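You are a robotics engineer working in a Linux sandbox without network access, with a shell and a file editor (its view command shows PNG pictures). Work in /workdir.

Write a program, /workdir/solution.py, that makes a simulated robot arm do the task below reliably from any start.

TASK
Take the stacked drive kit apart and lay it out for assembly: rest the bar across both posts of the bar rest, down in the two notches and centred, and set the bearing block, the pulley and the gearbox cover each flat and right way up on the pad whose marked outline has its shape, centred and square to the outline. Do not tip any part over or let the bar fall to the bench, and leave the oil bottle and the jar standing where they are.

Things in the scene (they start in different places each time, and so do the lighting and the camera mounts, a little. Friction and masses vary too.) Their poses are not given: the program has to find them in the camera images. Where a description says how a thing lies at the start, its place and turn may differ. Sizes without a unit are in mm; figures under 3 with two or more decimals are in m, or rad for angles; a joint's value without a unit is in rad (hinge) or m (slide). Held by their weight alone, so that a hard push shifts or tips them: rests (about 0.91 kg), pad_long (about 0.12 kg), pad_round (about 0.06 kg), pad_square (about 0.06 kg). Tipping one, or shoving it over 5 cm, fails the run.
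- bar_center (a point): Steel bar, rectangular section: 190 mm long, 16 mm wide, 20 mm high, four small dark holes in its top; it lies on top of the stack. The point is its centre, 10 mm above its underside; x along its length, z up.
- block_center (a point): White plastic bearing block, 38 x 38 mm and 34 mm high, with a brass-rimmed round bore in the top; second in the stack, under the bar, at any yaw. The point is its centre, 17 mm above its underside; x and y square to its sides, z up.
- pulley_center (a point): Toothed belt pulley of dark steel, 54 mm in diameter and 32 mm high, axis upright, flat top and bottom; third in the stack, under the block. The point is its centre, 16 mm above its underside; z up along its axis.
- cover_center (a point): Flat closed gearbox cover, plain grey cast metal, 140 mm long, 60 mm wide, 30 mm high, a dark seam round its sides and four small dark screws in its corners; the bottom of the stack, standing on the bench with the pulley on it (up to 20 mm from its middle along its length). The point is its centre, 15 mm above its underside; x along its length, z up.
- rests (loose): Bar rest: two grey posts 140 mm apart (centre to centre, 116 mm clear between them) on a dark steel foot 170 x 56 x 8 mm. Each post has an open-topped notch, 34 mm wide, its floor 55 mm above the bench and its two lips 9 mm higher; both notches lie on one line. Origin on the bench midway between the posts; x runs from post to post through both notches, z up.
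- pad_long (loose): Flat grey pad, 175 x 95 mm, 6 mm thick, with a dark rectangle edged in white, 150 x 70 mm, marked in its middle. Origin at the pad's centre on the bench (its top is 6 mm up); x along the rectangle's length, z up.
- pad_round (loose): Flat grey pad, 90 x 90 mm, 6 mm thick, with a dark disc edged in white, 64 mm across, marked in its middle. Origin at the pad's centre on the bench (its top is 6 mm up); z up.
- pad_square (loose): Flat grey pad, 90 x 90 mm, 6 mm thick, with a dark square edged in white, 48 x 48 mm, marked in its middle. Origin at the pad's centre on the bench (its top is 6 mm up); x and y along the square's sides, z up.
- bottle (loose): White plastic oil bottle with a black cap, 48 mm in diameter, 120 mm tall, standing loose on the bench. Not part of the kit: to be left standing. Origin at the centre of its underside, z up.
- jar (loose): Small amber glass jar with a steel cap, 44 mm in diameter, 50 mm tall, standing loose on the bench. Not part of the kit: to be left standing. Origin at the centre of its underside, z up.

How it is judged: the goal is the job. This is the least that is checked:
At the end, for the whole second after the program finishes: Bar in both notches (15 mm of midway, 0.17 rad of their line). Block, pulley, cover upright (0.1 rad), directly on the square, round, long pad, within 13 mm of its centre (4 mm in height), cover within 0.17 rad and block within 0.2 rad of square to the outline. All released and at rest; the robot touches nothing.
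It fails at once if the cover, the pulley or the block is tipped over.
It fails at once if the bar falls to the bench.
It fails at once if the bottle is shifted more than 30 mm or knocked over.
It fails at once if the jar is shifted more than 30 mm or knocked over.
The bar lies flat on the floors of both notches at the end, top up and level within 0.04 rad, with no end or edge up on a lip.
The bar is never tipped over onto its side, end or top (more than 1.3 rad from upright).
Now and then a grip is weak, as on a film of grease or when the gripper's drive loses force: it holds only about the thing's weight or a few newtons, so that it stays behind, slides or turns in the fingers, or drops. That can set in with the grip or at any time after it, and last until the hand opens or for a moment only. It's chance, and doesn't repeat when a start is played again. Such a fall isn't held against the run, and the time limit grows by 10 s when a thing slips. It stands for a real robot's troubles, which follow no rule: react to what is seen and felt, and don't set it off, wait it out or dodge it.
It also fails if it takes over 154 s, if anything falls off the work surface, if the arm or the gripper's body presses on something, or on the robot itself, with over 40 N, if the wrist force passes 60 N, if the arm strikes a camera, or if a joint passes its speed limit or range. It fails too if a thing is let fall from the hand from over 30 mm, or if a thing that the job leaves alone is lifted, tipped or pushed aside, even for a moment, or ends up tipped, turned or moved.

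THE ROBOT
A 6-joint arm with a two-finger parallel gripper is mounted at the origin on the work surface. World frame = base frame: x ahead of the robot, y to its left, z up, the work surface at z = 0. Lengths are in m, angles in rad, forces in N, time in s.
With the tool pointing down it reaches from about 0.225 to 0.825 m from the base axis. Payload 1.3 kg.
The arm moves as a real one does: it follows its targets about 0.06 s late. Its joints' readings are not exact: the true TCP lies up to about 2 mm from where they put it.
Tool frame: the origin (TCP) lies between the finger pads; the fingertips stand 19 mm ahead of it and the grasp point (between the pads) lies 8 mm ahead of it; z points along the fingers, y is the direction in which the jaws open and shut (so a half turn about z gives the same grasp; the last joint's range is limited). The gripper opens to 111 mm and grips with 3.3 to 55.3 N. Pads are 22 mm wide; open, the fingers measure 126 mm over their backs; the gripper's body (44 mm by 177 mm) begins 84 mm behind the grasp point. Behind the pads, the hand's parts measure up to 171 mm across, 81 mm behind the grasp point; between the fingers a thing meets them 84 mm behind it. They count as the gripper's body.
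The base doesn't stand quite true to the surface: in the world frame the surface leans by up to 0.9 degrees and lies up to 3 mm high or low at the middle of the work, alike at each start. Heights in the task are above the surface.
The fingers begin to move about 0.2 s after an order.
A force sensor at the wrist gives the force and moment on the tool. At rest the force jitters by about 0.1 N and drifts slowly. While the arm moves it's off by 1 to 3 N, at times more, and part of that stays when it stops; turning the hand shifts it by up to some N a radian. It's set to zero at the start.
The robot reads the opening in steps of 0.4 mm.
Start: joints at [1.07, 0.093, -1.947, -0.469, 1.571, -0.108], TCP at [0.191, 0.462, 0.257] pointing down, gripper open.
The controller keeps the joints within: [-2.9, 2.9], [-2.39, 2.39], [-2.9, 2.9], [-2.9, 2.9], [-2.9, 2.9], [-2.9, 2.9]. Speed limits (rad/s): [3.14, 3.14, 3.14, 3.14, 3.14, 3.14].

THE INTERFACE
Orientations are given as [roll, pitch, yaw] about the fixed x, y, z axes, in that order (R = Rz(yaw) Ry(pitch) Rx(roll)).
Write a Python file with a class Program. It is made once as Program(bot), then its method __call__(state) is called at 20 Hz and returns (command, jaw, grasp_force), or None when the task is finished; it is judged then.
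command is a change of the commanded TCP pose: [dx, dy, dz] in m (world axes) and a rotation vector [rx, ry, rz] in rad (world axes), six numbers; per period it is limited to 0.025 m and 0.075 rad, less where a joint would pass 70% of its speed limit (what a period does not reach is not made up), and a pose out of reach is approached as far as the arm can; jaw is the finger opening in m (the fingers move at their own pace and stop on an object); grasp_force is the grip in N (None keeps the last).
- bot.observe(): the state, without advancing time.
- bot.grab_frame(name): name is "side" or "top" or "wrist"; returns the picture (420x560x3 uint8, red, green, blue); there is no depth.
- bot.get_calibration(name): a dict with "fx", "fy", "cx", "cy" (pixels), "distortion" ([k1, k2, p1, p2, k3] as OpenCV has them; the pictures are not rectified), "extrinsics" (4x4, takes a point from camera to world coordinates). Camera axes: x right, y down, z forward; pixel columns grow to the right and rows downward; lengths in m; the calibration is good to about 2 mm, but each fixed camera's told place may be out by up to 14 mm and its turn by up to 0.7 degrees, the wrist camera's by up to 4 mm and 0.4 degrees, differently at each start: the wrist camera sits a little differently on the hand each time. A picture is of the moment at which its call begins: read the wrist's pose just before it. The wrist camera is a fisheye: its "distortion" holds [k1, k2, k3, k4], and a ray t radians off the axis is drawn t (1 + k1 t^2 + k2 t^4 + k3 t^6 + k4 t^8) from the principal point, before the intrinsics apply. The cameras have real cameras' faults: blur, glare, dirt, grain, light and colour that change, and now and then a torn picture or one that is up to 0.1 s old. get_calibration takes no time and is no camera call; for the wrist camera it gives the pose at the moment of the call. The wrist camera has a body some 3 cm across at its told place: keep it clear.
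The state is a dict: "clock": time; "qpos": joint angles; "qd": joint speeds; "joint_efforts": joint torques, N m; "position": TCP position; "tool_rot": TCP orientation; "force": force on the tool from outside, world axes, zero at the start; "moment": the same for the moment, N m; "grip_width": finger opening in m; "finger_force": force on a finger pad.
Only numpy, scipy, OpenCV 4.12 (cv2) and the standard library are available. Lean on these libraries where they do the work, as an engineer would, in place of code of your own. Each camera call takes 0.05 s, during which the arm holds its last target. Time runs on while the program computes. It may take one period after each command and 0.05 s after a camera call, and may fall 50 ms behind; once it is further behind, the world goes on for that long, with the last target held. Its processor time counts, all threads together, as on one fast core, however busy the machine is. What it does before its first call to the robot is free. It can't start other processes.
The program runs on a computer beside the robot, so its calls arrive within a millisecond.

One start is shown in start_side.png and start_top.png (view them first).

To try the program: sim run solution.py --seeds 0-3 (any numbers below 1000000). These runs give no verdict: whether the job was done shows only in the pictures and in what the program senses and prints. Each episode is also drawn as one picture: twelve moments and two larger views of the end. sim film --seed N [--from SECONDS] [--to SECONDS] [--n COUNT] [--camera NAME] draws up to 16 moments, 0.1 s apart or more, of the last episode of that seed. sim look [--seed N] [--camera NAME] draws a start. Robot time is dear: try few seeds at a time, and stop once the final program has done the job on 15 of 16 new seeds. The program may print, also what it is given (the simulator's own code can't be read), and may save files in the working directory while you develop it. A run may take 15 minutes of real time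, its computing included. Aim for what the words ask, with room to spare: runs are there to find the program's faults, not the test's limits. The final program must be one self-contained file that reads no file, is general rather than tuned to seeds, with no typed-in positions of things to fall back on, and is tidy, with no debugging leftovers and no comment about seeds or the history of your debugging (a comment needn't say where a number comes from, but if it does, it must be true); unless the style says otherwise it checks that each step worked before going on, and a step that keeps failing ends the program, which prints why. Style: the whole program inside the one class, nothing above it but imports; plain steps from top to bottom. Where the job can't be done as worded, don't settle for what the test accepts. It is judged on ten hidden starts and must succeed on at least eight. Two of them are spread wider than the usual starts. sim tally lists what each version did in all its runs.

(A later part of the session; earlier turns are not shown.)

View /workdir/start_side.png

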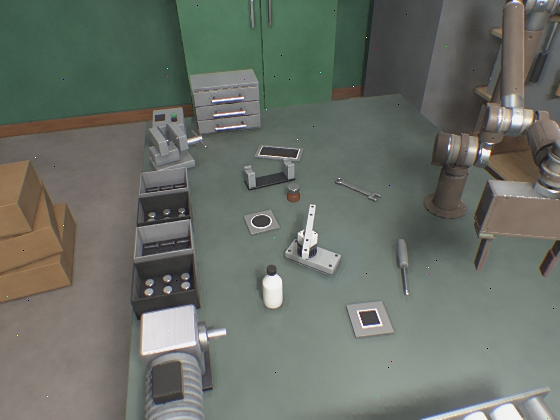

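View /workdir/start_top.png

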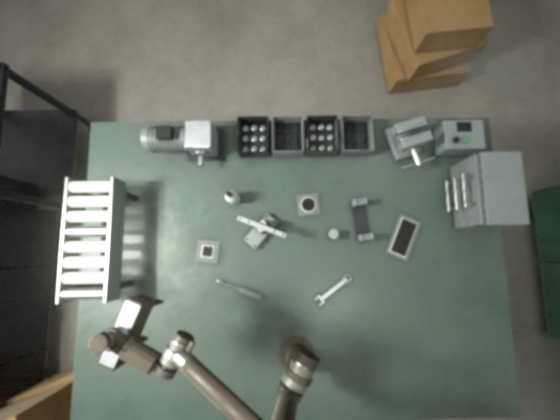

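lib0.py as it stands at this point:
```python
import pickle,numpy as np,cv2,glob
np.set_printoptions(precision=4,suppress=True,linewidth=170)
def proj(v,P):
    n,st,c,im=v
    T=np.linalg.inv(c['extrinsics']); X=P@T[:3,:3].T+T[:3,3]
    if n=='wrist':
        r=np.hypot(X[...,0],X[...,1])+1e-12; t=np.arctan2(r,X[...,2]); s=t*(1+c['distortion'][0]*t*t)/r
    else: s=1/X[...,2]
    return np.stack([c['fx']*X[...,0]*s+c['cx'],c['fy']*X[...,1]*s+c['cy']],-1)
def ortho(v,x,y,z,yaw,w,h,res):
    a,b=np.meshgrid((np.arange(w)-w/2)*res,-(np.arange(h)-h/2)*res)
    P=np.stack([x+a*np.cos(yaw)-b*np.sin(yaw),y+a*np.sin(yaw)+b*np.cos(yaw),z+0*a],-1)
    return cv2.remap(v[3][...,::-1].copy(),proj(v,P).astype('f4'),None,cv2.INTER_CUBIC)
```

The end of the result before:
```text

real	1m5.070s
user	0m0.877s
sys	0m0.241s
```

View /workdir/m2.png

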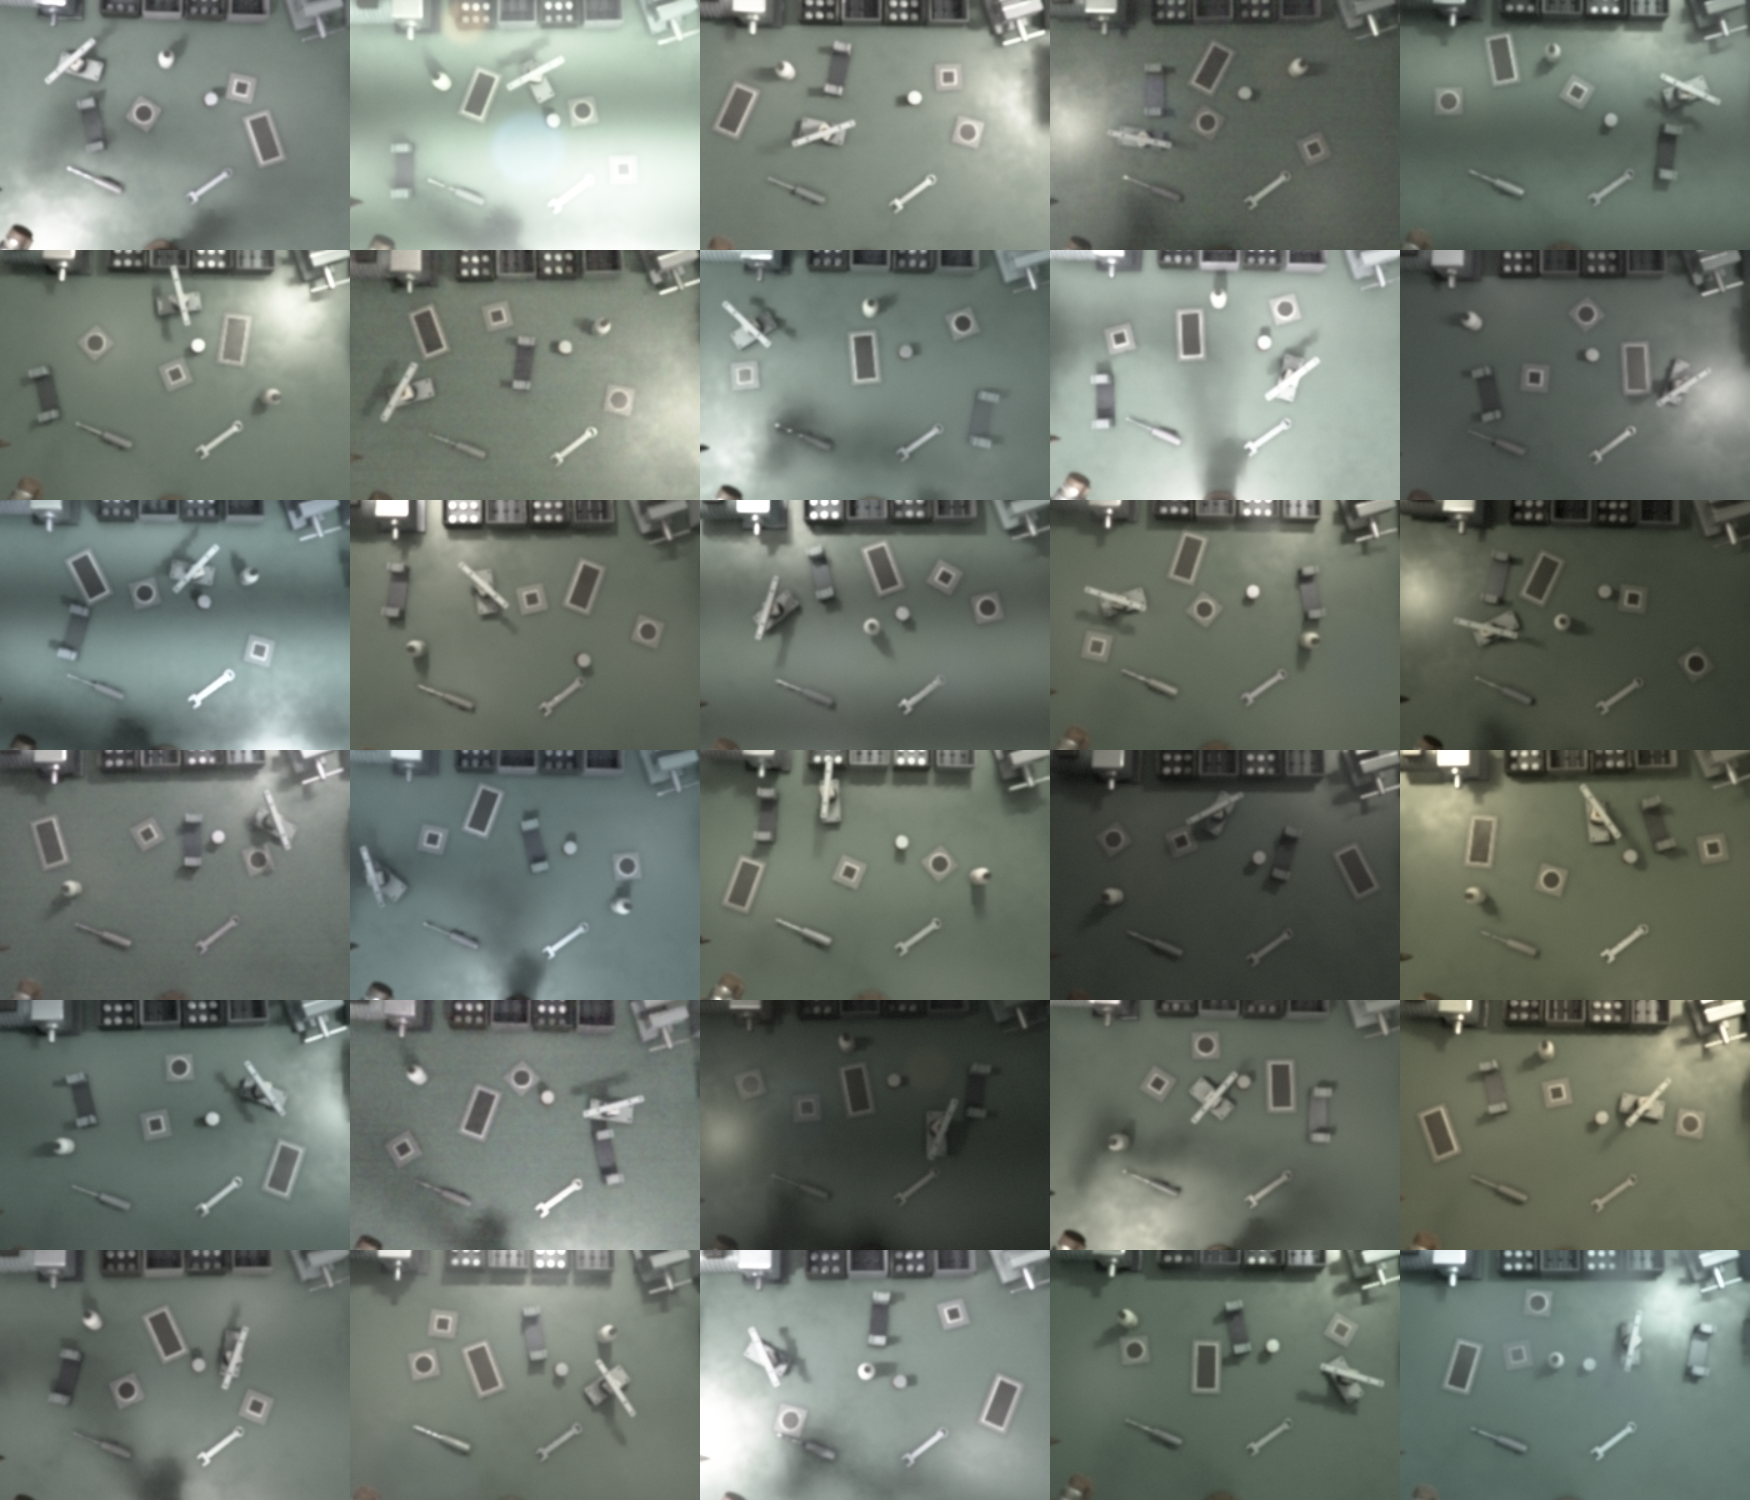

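```bash
cd /workdir; python3 -c "
from lib0 import *
fs=sorted(glob.glob('data/s*.pkl'))
V=[pickle.load(open(f,'rb'))[1] for f in fs]
def o(k,i,x,y,z,yaw,w=800,h=400):
    im=cv2.convertScaleAbs(ortho(V[k][i],x,y,z,yaw,w,h,.00025),alpha=1.5)
    for a in range(0,w,40): im[:8,a]=(0,0,255); im[h//2-3:h//2+3,a]=(0,0,255)
    for a in range(0,h,40): im[a,:8]=(0,0,255); im[a,w//2-3:w//2+3]=(0,0,255)
    return im
cv2.imwrite('m.png',np.vstack([np.hstack([o(0,3,.545,.185,.006,-.05),np.hstack([o(0,5,.465,-.25,.006,0,400),o(0,5,.688,-.192,.006,0,400)])]),
np.hstack([o(0,4,.578,-.058,.116,1.62),o(0,4,.578,-.058,.030,-.55)]),
np.hstack([o(1,6,.325,-.312,.064,-.15),o(1,6,.325,-.312,.008,-.15)]),
np.hstack([o(0,4,.578,-.058,.096,0,400),o(0,5,.515,-.135,.05,0,400),o(1,3,.45,.32,.12,0,400),o(1,3,.45,.32,.08,0,400)])]))
"
```

View /workdir/m.png

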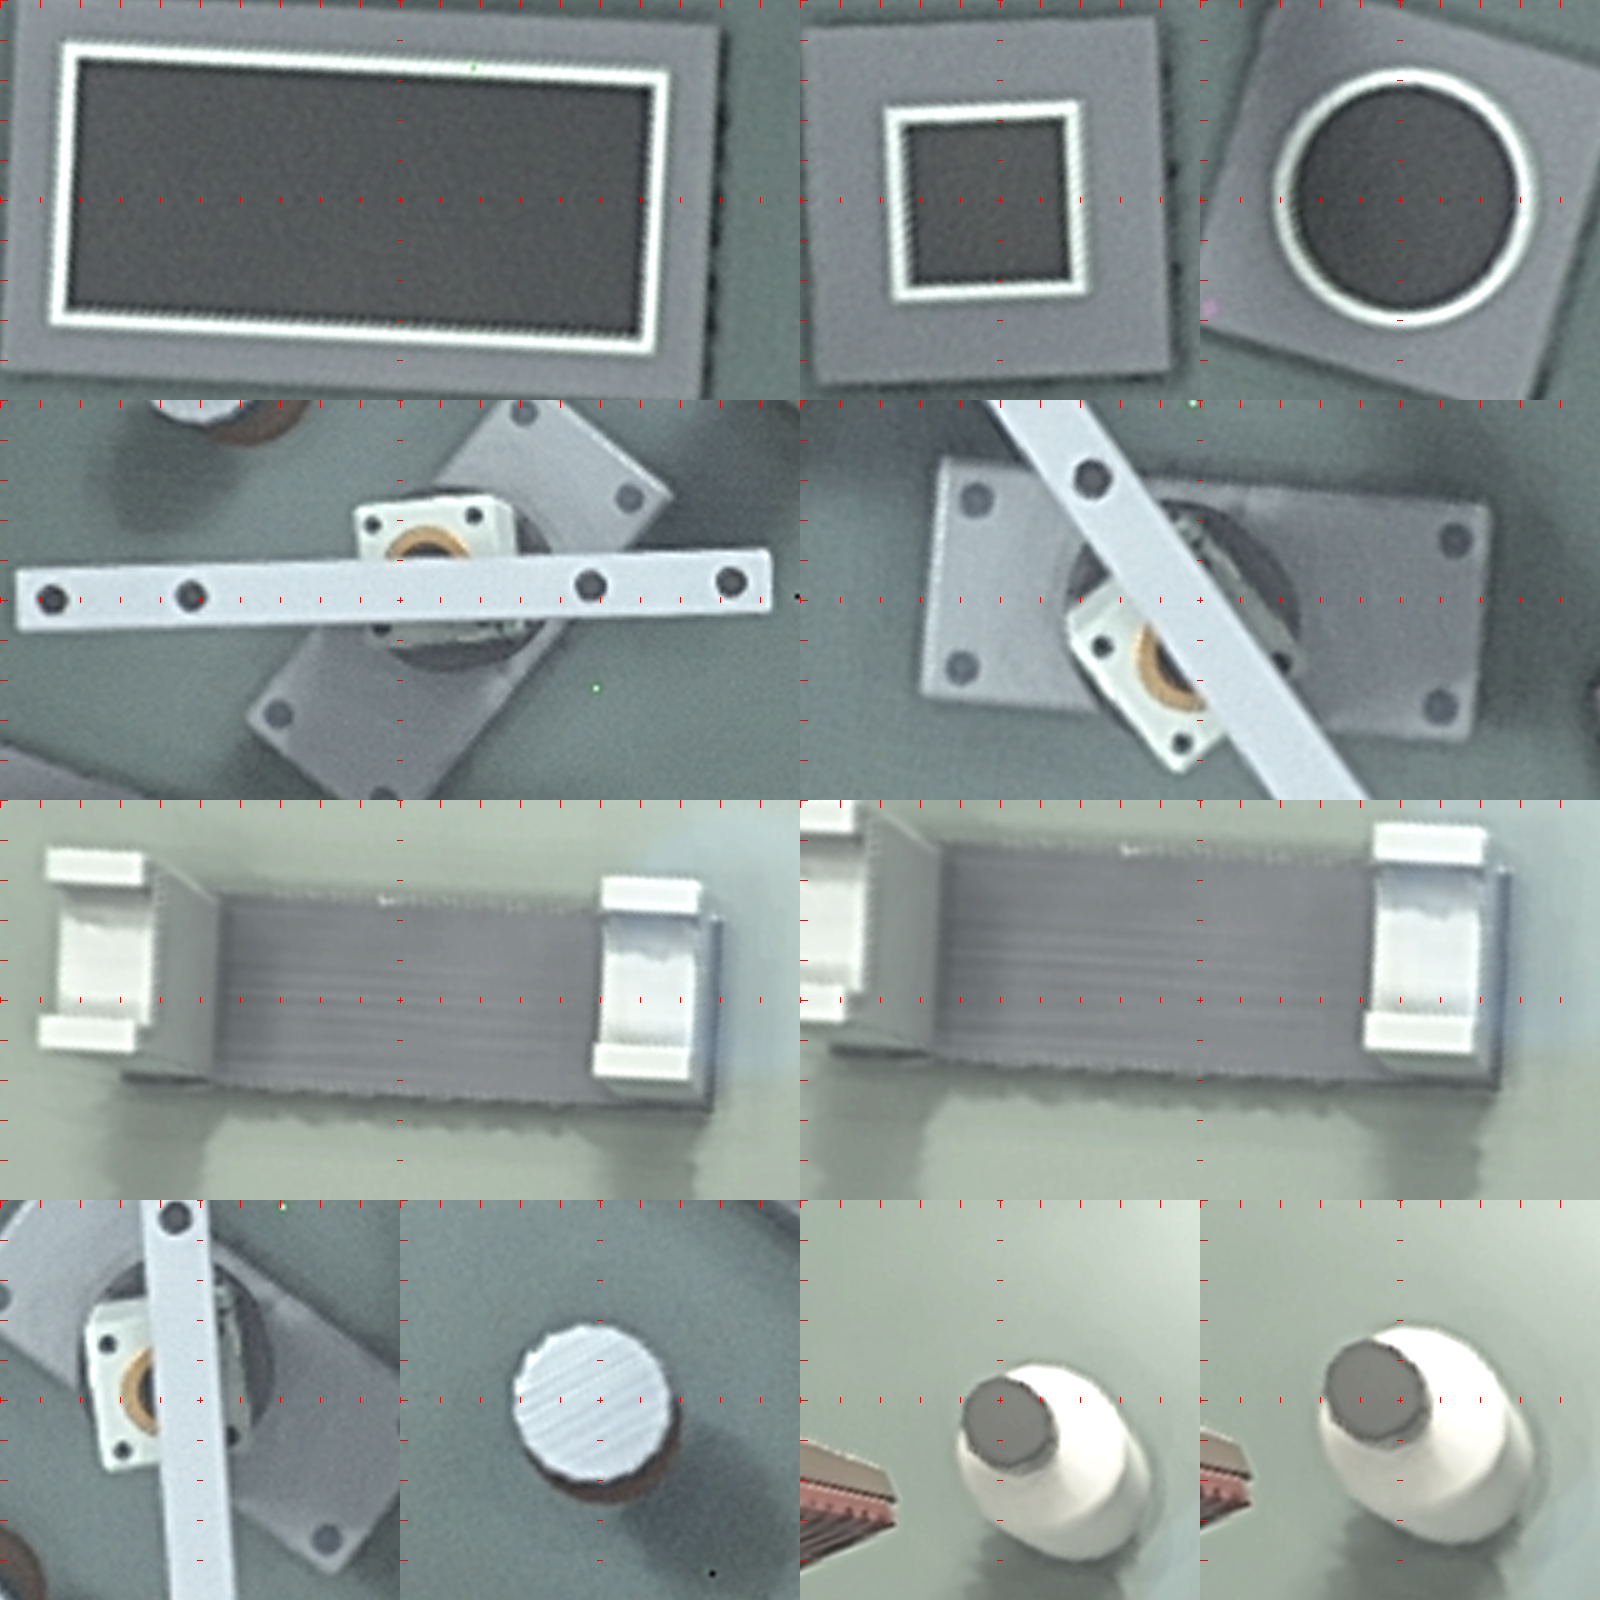

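```bash
cd /workdir; cat > solution.py <<'E'
import itertools

import cv2
import numpy as np
from scipy.ndimage import map_coordinates, uniform_filter1d
from scipy.optimize import least_squares
from scipy.spatial.transform import Rotation


class Program:
    """Takes the drive kit apart and lays it out, guided by the wrist camera and the force sensor.

    A pose is [x, y, z, roll, pitch, yaw] in the bench frame, whose z = 0 is the bench top.
    A thing's origin is the middle of its underside. The hand frame is the tool frame turned
    half about x, so that roll = pitch = 0 points the fingers straight down.
    """

    # Part: (its seat, the seat's height, width between the jaws, TCP height over its underside)
    PARTS = {
        "bar": ("rest", 0.055, 0.016, 0.0235),
        "block": ("square pad", 0.006, 0.038, 0.026),
        "pulley": ("round pad", 0.006, 0.054, 0.025),
        "cover": ("long pad", 0.006, 0.060, 0.026),
    }
    PADS = ("long pad", "square pad", "round pad")
    STACK_LEVEL = {"bar": 0.096, "block": 0.062, "pulley": 0.030, "cover": 0.0}

    # Outlines seen from above, mm: (x, y, z, length, width or 0 for a circle, shade).
    # Shade is 1 if brighter inside than outside, -1 if darker, 0 if it may be either.
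    OUTLINES = {
        "bar": [(0, 0, 20, 190, 16, 1)] + [(x, 0, 20, 8, 0, -1) for x in (-85, -50, 50, 85)],
        "block": [(0, 0, 34, 38, 38, 1), (0, 0, 34, 16, 0, -1)]
        + [(x, y, 34, 5, 0, -1) for x in (-13, 13) for y in (-13, 13)],
        "pulley": [(0, 0, 32, 54, 0, 0)],
        "cover": [(0, 0, 30, 140, 60, 0)]
        + [(x, y, 30, 8.5, 0, -1) for x in (-61, 61) for y in (-21, 21)],
        "rest": [(x, y, 64, 24, 8, 1) for x in (-70, 70) for y in (-21, 21)]
        + [(0, 0, 8, 170, 56, -1)],
        "long pad": [(0, 0, 6, 142, 62, -1), (0, 0, 6, 150, 70, 1), (0, 0, 6, 175, 95, 0)],
        "square pad": [(0, 0, 6, 40, 40, -1), (0, 0, 6, 48, 48, 1), (0, 0, 6, 90, 90, 0)],
        "round pad": [(0, 0, 6, 56, 0, -1), (0, 0, 6, 64, 0, 1), (0, 0, 6, 90, 90, 0)],
        "bottle": [(0, 0, 120, 23, 0, -1), (0, 0, 80, 48, 0, 1)],
        "jar": [(0, 0, 50, 40, 0, 0)],
    }
    # Solid shapes, mm: (x, y, height, length, width or 0 for a cylinder)
    SOLIDS = {
        "bar": [(0, 0, 20, 190, 16)],
        "block": [(0, 0, 34, 38, 38)],
        "pulley": [(0, 0, 32, 54, 0)],
        "cover": [(0, 0, 30, 140, 60)],
        "rest": [(0, 0, 8, 170, 56), (-70, 0, 64, 24, 50), (70, 0, 64, 24, 50)],
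        "long pad": [(0, 0, 6, 175, 95)],
        "square pad": [(0, 0, 6, 90, 90)],
        "round pad": [(0, 0, 6, 90, 90)],
        "bottle": [(0, 0, 98, 48, 0), (0, 0, 120, 28, 0)],
        "jar": [(0, 0, 50, 44, 0)],
    }
    # The turn after which a thing looks the same; 0 for round things.
    SYMMETRY = {"bar": np.pi, "block": np.pi / 2, "pulley": 0, "cover": np.pi, "rest": np.pi,
                "long pad": np.pi, "square pad": np.pi / 2, "round pad": np.pi / 2,
                "bottle": 0, "jar": 0}

    FLIP = np.diag([1.0, -1.0, -1.0, 1.0])
    TICK = 0.05
    OPEN = 0.111
    GRIP = 50.0
    TRAVEL_HEIGHT = 0.175                   # fingertips clear the bottle and the full stack
    WORK_AREA = ((0.18, -0.50), (0.80, 0.50))

    def __init__(self, bot):
        cv2.setNumThreads(1)
        self.bot = bot
        self.edges = {name: np.vstack([self.rim(*shape) for shape in shapes])
                      for name, shapes in self.OUTLINES.items()}
        self.things = {}                    # name: pose
        self.bench = np.zeros(6)            # the bench frame in the world
        self.mount_error = np.zeros(6)      # the wrist camera's true pose in its told frame
        self.jaw = self.OPEN
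        self.state = bot.observe()
        self.lens = bot.get_calibration("wrist")
        self.mount = np.linalg.inv(self.hand_in_world(self.state)) @ self.lens["extrinsics"]
        self.sent = self.hand_in_world(self.state)      # the arm's target, world frame
        self.pose = self.hand_pose()                    # the arm's target, bench frame
        self.steps = self.job()

    def __call__(self, state):
        self.state = state
        try:
            return next(self.steps, None)
        except RuntimeError as reason:
            print(f"Stopped at {state['clock']:.1f} s: {reason}")
            return None

    # ------------------------------------------------------------------ the job

    def job(self):
        yield from self.survey()

    def survey(self):
        """Scan the bench, calibrate on the pads, and find everything else."""
        stations = [(0.56, y, 0.34, 0, 0, y) for y in (0.33, 0.11, -0.11, -0.33)]
        stations += [(0.45, y, 0.27, 0, 0, y - np.pi / 2) for y in (-0.24, -0.06, 0.12, 0.30, 0.42)]
        views = []
        for station in stations:
            yield from self.move([station])
            views.append((yield from self.take_picture()))
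        self.read_scene(views)

    def read_scene(self, views):
        for name in self.PADS:
            self.things[name] = self.search(name, views, self.WORK_AREA, [0.0], 0.006)[0]
        free = [0.02, 0.02, 0, 0, 0, 0.2]
        pads = {name: self.things[name] for name in self.PADS}
        self.things.update(self.fit(pads, views, free, (12, 6, 3), calibrate=True))
        for name in ("rest", "bar", "bottle", "jar"):
            level = self.STACK_LEVEL.get(name, 0.0)
            self.things[name], quality = self.find(name, views, self.WORK_AREA, [level], free)

    # ------------------------------------------------------------------ geometry

    @staticmethod
    def matrix(pose):
        matrix = np.eye(4)
        matrix[:3, :3] = Rotation.from_euler("xyz", pose[3:]).as_matrix()
        matrix[:3, 3] = pose[:3]
        return matrix

    @staticmethod
    def pose_of(matrix):
        return np.r_[matrix[:3, 3], Rotation.from_matrix(matrix[:3, :3]).as_euler("xyz")]

    @staticmethod
    def apply(matrix, points):
        return points @ matrix[:3, :3].T + matrix[:3, 3]

    @staticmethod
    def rim(x, y, z, length, width, shade=0, spacing=4):
        """Points round a rectangle or circle given in mm: rows of x, y, z (m), normal, shade."""
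        if width:
            rows = []
            for nx, ny, reach, side in ((1, 0, length, width), (0, 1, width, length)):
                count = max(1, round(side / spacing))
                for along, s in itertools.product((np.arange(count) + 0.5) / count - 0.5, (1, -1)):
                    rows.append((s * nx * reach / 2 + ny * along * side,
                                 s * ny * reach / 2 + nx * along * side, s * nx, s * ny))
            px, py, nx, ny = np.transpose(rows)
        else:
            angle = np.linspace(0, 2 * np.pi, max(8, round(np.pi * length / spacing)), False)
            nx, ny = np.cos(angle), np.sin(angle)
            px, py = nx * length / 2, ny * length / 2
        ones = np.ones_like(px)
        return np.c_[(x + px) / 1000, (y + py) / 1000, z * ones / 1000, nx, ny, shade * ones]

    def corners(self, solid):
        """Points whose convex hull is the solid."""
        x, y, height, length, width = solid
        if width:
            top = np.array([(x + i * length / 2, y + j * width / 2, height)
                            for i, j in ((1, 1), (1, -1), (-1, -1), (-1, 1))]) / 1000
        else:
            top = self.rim(x, y, height, length, 0, spacing=10)[:, :3]
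        return np.vstack([top, top * [1, 1, 0]])

    def hand_in_world(self, state):
        return self.matrix(np.r_[state["position"], state["tool_rot"]]) @ self.FLIP

    def hand_pose(self):
        return self.pose_of(np.linalg.inv(self.matrix(self.bench)) @ self.hand_in_world(self.state))

    # ------------------------------------------------------------------ vision

    def take_picture(self):
        yield from self.settle()
        state = self.bot.observe()
        return self.make_view(state, self.bot.grab_frame("wrist"))

    def make_view(self, state, picture):
        """A picture's log brightness and its gradient, with the hand masked out."""
        grey = cv2.cvtColor(picture, cv2.COLOR_RGB2GRAY).astype(np.float32)
        grey = np.log(cv2.GaussianBlur(grey, (0, 0), 0.8) + 15)
        clear = np.zeros(grey.shape, np.uint8)
        clear[3:335, 3:-3] = 1
        to_camera = np.linalg.inv(self.mount @ self.matrix(self.mount_error))
        for side in (1, -1):
            inner = state["grip_width"] / 2
            finger = [(x * half, side * (inner + y), z) for x in (1, -1) for half, y, z in (
                (0.013, -0.002, -0.021), (0.013, 0.010, -0.021),
                (0.016, -0.002, 0.070), (0.020, 0.034, 0.070))]
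            self.blank(clear, self.project(to_camera, np.array(finger)))
        return {"hand": self.hand_in_world(state), "grey": grey,
                "clear": cv2.erode(clear, np.ones((7, 7))),
                "slope": [cv2.Sobel(grey, -1, dx, 1 - dx, scale=1 / 8) for dx in (1, 0)]}

    @staticmethod
    def blank(mask, pixels):
        cv2.fillConvexPoly(mask, cv2.convexHull(np.round(pixels).astype(np.int32)), 0)

    def bench_to_camera(self, views, bench, mount_error):
        cameras = np.array([view["hand"] for view in views]) @ self.mount @ self.matrix(mount_error)
        return np.linalg.inv(cameras) @ self.matrix(bench)

    def project(self, to_camera, points):
        """Fisheye pixel coordinates of points."""
        rays = self.apply(to_camera, points)
        radius = np.hypot(rays[..., 0], rays[..., 1]) + 1e-12
        angle = np.arctan2(radius, rays[..., 2])
        drawn = angle * np.polyval([*self.lens["distortion"][3::-1], 1], angle ** 2)
        return (rays[..., :2] * (drawn / radius)[..., None] * [self.lens["fx"], self.lens["fy"]]
                + [self.lens["cx"], self.lens["cy"]])

    @staticmethod
    def edge_strength(slope):
        return slope ** 2 / (slope ** 2 + 0.025 ** 2)

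    def edge_maps(self, views, origin, shape, cell, height, slack):
        """For 16 directions, how well the views agree on an edge at each cell of a level plane."""
        rows, columns = np.meshgrid(*[np.arange(1.5, n, 4) for n in shape], indexing="ij")
        grid = np.dstack([origin[0] + rows * cell, origin[1] + columns * cell, 0 * rows + height])
        spread = np.ones((2 * round(slack / cell) + 1,) * 2, np.uint8)
        turns = np.arange(256) * 2 * np.pi / 256
        tables = [np.uint8(255 * np.cos(turns - k * np.pi / 8).clip(0) ** 6) for k in range(16)]
        total = np.zeros((16, *shape), np.float32)
        seen = np.full(shape, 0.7, np.float32)
        for view, to_camera in zip(views, self.bench_to_camera(views, self.bench, self.mount_error)):
            pixels = cv2.resize(self.project(to_camera, grid).astype(np.float32), shape[::-1])
            grey = cv2.remap(view["grey"], pixels, None, cv2.INTER_LINEAR)
            clear = cv2.erode(cv2.remap(view["clear"], pixels, None, cv2.INTER_NEAREST), None)
            slope, angle = cv2.cartToPolar(cv2.Sobel(grey, -1, 0, 1, scale=1 / 8),
                                           cv2.Sobel(grey, -1, 1, 0, scale=1 / 8))
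            strength = (255 * self.edge_strength(slope * 0.6) * clear).astype(np.uint8)
            direction = (angle * (255.9 / (2 * np.pi))).astype(np.uint8)
            for layer, table in zip(total, tables):
                match = cv2.multiply(cv2.LUT(direction, table), strength, scale=1 / 255)
                cv2.accumulate(cv2.dilate(match, spread), layer)
            seen += clear
        return total / (255 * seen)

    def search(self, name, views, area, levels, slack, cell=0.002, count=3):
        """The few level poses in the area at which the thing's outlines match the views best."""
        edges = self.edges[name]
        border = int(np.hypot(edges[:, 0], edges[:, 1]).max() / cell) + 2
        inner = np.ceil(np.subtract(area[1], area[0]) / cell).astype(int)
        shape = tuple(int(n) for n in (inner + 2 * border + 3) // 4 * 4)
        origin = np.array(area[0]) - border * cell
        yaws = np.arange(0, self.SYMMETRY[name] or 1e-3, min(0.15, 2.5 / border))
        best, best_yaw, best_level = np.zeros((3, *inner), np.float32)
        for level in levels:
            maps = {}
            for z in np.unique(edges[:, 2]):
                rising = self.edge_maps(views, origin, shape, cell, level + z, slack)
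                falling = np.roll(rising, 8, axis=0)
                maps[z] = {-1: rising, 1: falling, 0: np.maximum(rising, falling) * 0.8}
            for yaw in yaws:
                turned = self.apply(self.matrix([0, 0, 0, 0, 0, yaw]), edges[:, :3])
                cells = np.round(turned[:, :2] / cell).astype(int) + border
                layers = np.round((np.arctan2(edges[:, 4], edges[:, 3]) + yaw) * 8 / np.pi)
                score = np.zeros(inner, np.float32)
                for (i, j), k, z, shade in zip(cells, layers.astype(int) % 16, *edges[:, [2, 5]].T):
                    score += maps[z][shade][k, i:i + inner[0], j:j + inner[1]]
                better = score > best
                best[better], best_yaw[better], best_level[better] = score[better], yaw, level
        poses = []
        smooth = cv2.GaussianBlur(best, (0, 0), 0.5 * slack / cell)
        for _ in range(count):
            i, j = np.unravel_index(smooth.argmax(), smooth.shape)
            poses.append(np.r_[area[0] + np.array([i, j]) * cell, best_level[i, j], 0, 0, best_yaw[i, j]])
            cv2.circle(smooth, (int(j), int(i)), int(0.02 / cell), 0, -1)
        return poses

    def edge_profiles(self, name, pose, view, to_camera, reach):
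        """The gradient across each visible outline point, within reach pixels of its image."""
        edges = self.edges[name]
        thing_to_camera = to_camera @ self.matrix(pose)
        pixels = self.project(thing_to_camera, edges[:, :3])
        tangents = np.c_[-edges[:, 4], edges[:, 3], np.zeros(len(edges))]
        along = self.project(thing_to_camera, edges[:, :3] + 1e-4 * tangents) - pixels
        normals = np.c_[-along[:, 1], along[:, 0]] / np.linalg.norm(along, axis=1)[:, None]

        clear = view["clear"].copy()
        for other, place in self.things.items():
            for solid in self.SOLIDS[other]:
                if other != name and place[2] + solid[2] / 1000 > pose[2] + edges[:, 2].max() + 0.005:
                    self.blank(clear, self.project(to_camera @ self.matrix(place), self.corners(solid)))
        visible = map_coordinates(clear, pixels.T[::-1], order=0) > 0
        edges, pixels, normals = edges[visible], pixels[visible], normals[visible]

        offsets = np.arange(-reach, reach + 0.1, 0.25)
        samples = pixels[:, None] + normals[:, None] * offsets[:, None]
        gx, gy = (map_coordinates(g, samples.transpose(2, 0, 1)[::-1], order=1) for g in view["slope"])
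        across = gx * normals[:, :1] + gy * normals[:, 1:]
        astray = np.abs(gx * normals[:, 1:] - gy * normals[:, :1])
        profiles = np.where(edges[:, 5:] == 0, np.abs(across), -edges[:, 5:] * across)
        return edges[:, :3], samples, normals, offsets, (profiles - 0.7 * astray).clip(0)

    def fit(self, poses, views, spread, reaches, calibrate=False):
        """Refine poses, each free to move by about spread, until the outlines lie on image edges.

        With calibrate, the bench plane and the camera's mount are refined along with them.
        """
        start = np.array([self.bench, self.mount_error, *poses.values()])
        scale = np.array([[0, 0, 0.003, 0.012, 0.012, 0], [0.003] * 3 + [0.005] * 3]
                         + [spread] * len(poses))
        scale[:2] *= calibrate
        free = scale > 0

        def unpack(change):
            values = start.copy()
            values[free] += change * scale[free]
            return values

        def misfit(change):
            bench, mount_error, *placed = unpack(change)
            cameras = self.bench_to_camera(views, bench, mount_error)
            frames = [self.matrix(pose) for pose in placed]
            errors = [change]
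            for v, t, points, targets, normals, weights in matches:
                gaps = ((self.project(cameras[v] @ frames[t], points) - targets) * normals).sum(1)
                errors.append(weights * np.arcsinh(gaps * 3 / reach))
            return np.concatenate(errors)

        change = np.zeros(free.sum())
        for reach in reaches:
            bench, mount_error, *placed = unpack(change)
            cameras = self.bench_to_camera(views, bench, mount_error)
            matches = []
            for (v, view), (t, name) in itertools.product(enumerate(views), enumerate(poses)):
                points, samples, normals, offsets, profiles = self.edge_profiles(
                    name, placed[t], view, cameras[v], reach)
                if len(points):
                    peaks = (profiles * (1 - 0.5 * (offsets / reach) ** 2)).argmax(1)
                    rows = np.arange(len(points))
                    weights = self.edge_strength(profiles[rows, peaks]) * (np.abs(offsets[peaks]) < reach)
                    matches.append((v, t, points, samples[rows, peaks], normals, weights))
            change = least_squares(misfit, change, max_nfev=5, ftol=1e-3).x
        self.bench, self.mount_error, *placed = unpack(change)
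        return dict(zip(poses, placed))

    def quality(self, name, pose, views):
        """The share of the thing's outline that the views confirm, 0 to 1."""
        cameras = self.bench_to_camera(views, self.bench, self.mount_error)
        found = np.concatenate([self.edge_profiles(name, pose, view, camera, 1)[-1].max(1)
                                for view, camera in zip(views, cameras)])
        return self.edge_strength(found).sum() / (len(found) + 0.2 * len(self.edges[name]))

    def find(self, name, views, area, levels, spread):
        """Search the area, refine the candidates, and return the best pose and its quality."""
        poses = [self.fit({name: pose}, views, spread, (5, 3))[name]
                 for pose in self.search(name, views, area, levels, 0.002)]
        qualities = [self.quality(name, pose, views) for pose in poses]
        return poses[np.argmax(qualities)], max(qualities)

    # ------------------------------------------------------------------ motion

    def command(self, pose):
        """One control period with the arm's target at the pose."""
        target = self.matrix(self.bench) @ self.matrix(pose)
        turn = Rotation.from_matrix(target[:3, :3] @ self.sent[:3, :3].T).as_rotvec()
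        change = np.r_[target[:3, 3] - self.sent[:3, 3], turn]
        self.sent, self.pose = target, np.array(pose, float)
        yield change, self.jaw, self.GRIP

    def wait(self, seconds):
        for _ in range(round(seconds / self.TICK)):
            yield from self.command(self.pose)

    def settle(self):
        """Wait until the arm has stood still for a few periods."""
        still = 0
        for _ in range(16):
            yield from self.command(self.pose)
            still = still + 1 if np.abs(self.state["qd"]).max() < 0.025 else 0
            if still == 3:
                return

    def trajectory(self, waypoints, speed, turn_rate, ramp=4):
        """One pose per period through the waypoints, with smoothed start, corners and stop."""
        path = np.vstack([self.pose, waypoints])
        steps = np.diff(path, axis=0)
        durations = np.maximum(np.linalg.norm(steps[:, :3], axis=1) / speed,
                               np.linalg.norm(steps[:, 3:], axis=1) / turn_rate)
        times = np.r_[0, np.cumsum(durations + 1e-6)]
        ticks = np.arange(-ramp, times[-1] / self.TICK + ramp + 1) * self.TICK
        poses = np.transpose([np.interp(ticks, times, column) for column in path.T])
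        for size in (ramp + 1, 3):
            poses = uniform_filter1d(poses, size, axis=0, mode="nearest")
        return poses[2:]

    def move(self, waypoints, speed=0.35, turn_rate=1.3):
        for pose in self.trajectory(waypoints, speed, turn_rate):
            yield from self.command(pose)
E
cat > off.py <<'E'
import pickle,glob,time,sys,numpy as np,cv2
from solution import Program
np.set_printoptions(precision=4,suppress=True,linewidth=170)
class Bot:
    def __init__(s,st,c): s.st,s.c=st,c
    def observe(s): return s.st
    def get_calibration(s,n): return s.c
def draw(P,view,im,things=None,gain=1.4,z=1):
    im=cv2.convertScaleAbs(im[...,::-1],alpha=gain)
    for c in cv2.findContours(view['clear'].copy(),cv2.RETR_LIST,1)[0]: cv2.drawContours(im,[c],-1,(255,0,0),1)
    im=cv2.resize(im,None,fx=z,fy=z,interpolation=cv2.INTER_CUBIC)
    C=P.bench_to_camera([view],P.bench,P.mount_error)[0]
    for n,p in (things or P.things).items():
        for u,v in (P.project(C@P.matrix(p),P.edges[n][:,:3])+.5)*z-.5:
            if 0<=u<560*z-1 and 0<=v<420*z-1: im[int(round(v)),int(round(u))]=(0,0,255)
    return im
def sheet(ims,n=3,f='m.png'):
    ims=ims+[ims[0]*0]*(-len(ims)%n)
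    cv2.imwrite(f,np.vstack([np.hstack(ims[i:i+n]) for i in range(0,len(ims),n)]))
if __name__=='__main__':
  ims=[]
  for f in sorted(glob.glob('data/s*.pkl')):
    V=[v for v in pickle.load(open(f,'rb'))[1] if v[0]=='wrist']
    P=Program(Bot(V[0][1],V[0][2]))
    t=time.time(); views=[P.make_view(v[1],v[3]) for v in V]
    P.read_scene(views); print(f,time.time()-t,P.bench,P.mount_error)
    for n,p in P.things.items(): print(n,p,round(P.quality(n,p,views),2))
    ims+=[draw(P,a,b[3]) for a,b in zip(views,V)]
  sheet(ims)
E
python3 off.py
```

View /workdir/m.png

```text
data/s0_952651.pkl 3.5793871879577637 [ 0.      0.      0.0001  0.0101 -0.0043  0.    ] [ 0.0036 -0.0003  0.      0.0027  0.0073 -0.0059]
long pad [0.5391 0.1812 0.     0.     0.     3.0488] 0.91
square pad [ 0.4606 -0.2576  0.      0.      0.      0.0442] 0.87
round pad [ 0.6871 -0.1972  0.      0.      0.      1.2881] 0.91
rest [0.3193 0.3595 0.     0.     0.     2.9951] 0.56
bar [ 0.5777 -0.065   0.096   0.      0.      1.651 ] 0.9
bottle [0.4931 0.0489 0.     0.     0.     0.1171] 0.67
jar [ 0.5116 -0.142   0.      0.      0.      0.161 ] 0.91
data/s1_903829.pkl 3.8240580558776855 [ 0.      0.     -0.0006  0.0076 -0.0045  0.    ] [ 0.0037 -0.0015 -0.0008  0.001   0.0034 -0.0062]
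long pad [0.6511 0.0411 0.     0.     0.     2.6903] 0.79
square pad [0.576  0.219  0.     0.     0.     1.1429] 0.71
round pad [0.4526 0.1346 0.     0.     0.     0.792 ] 0.84
rest [ 0.3163 -0.3068  0.      0.      0.      2.9525] 0.53
bar [ 0.6799 -0.1799  0.096   0.      0.      0.2511] 0.8
bottle [ 0.456   0.3106  0.      0.      0.     -0.0004] 0.63
jar [ 0.5141 -0.1047  0.      0.      0.      0.002 ] 0.78
```

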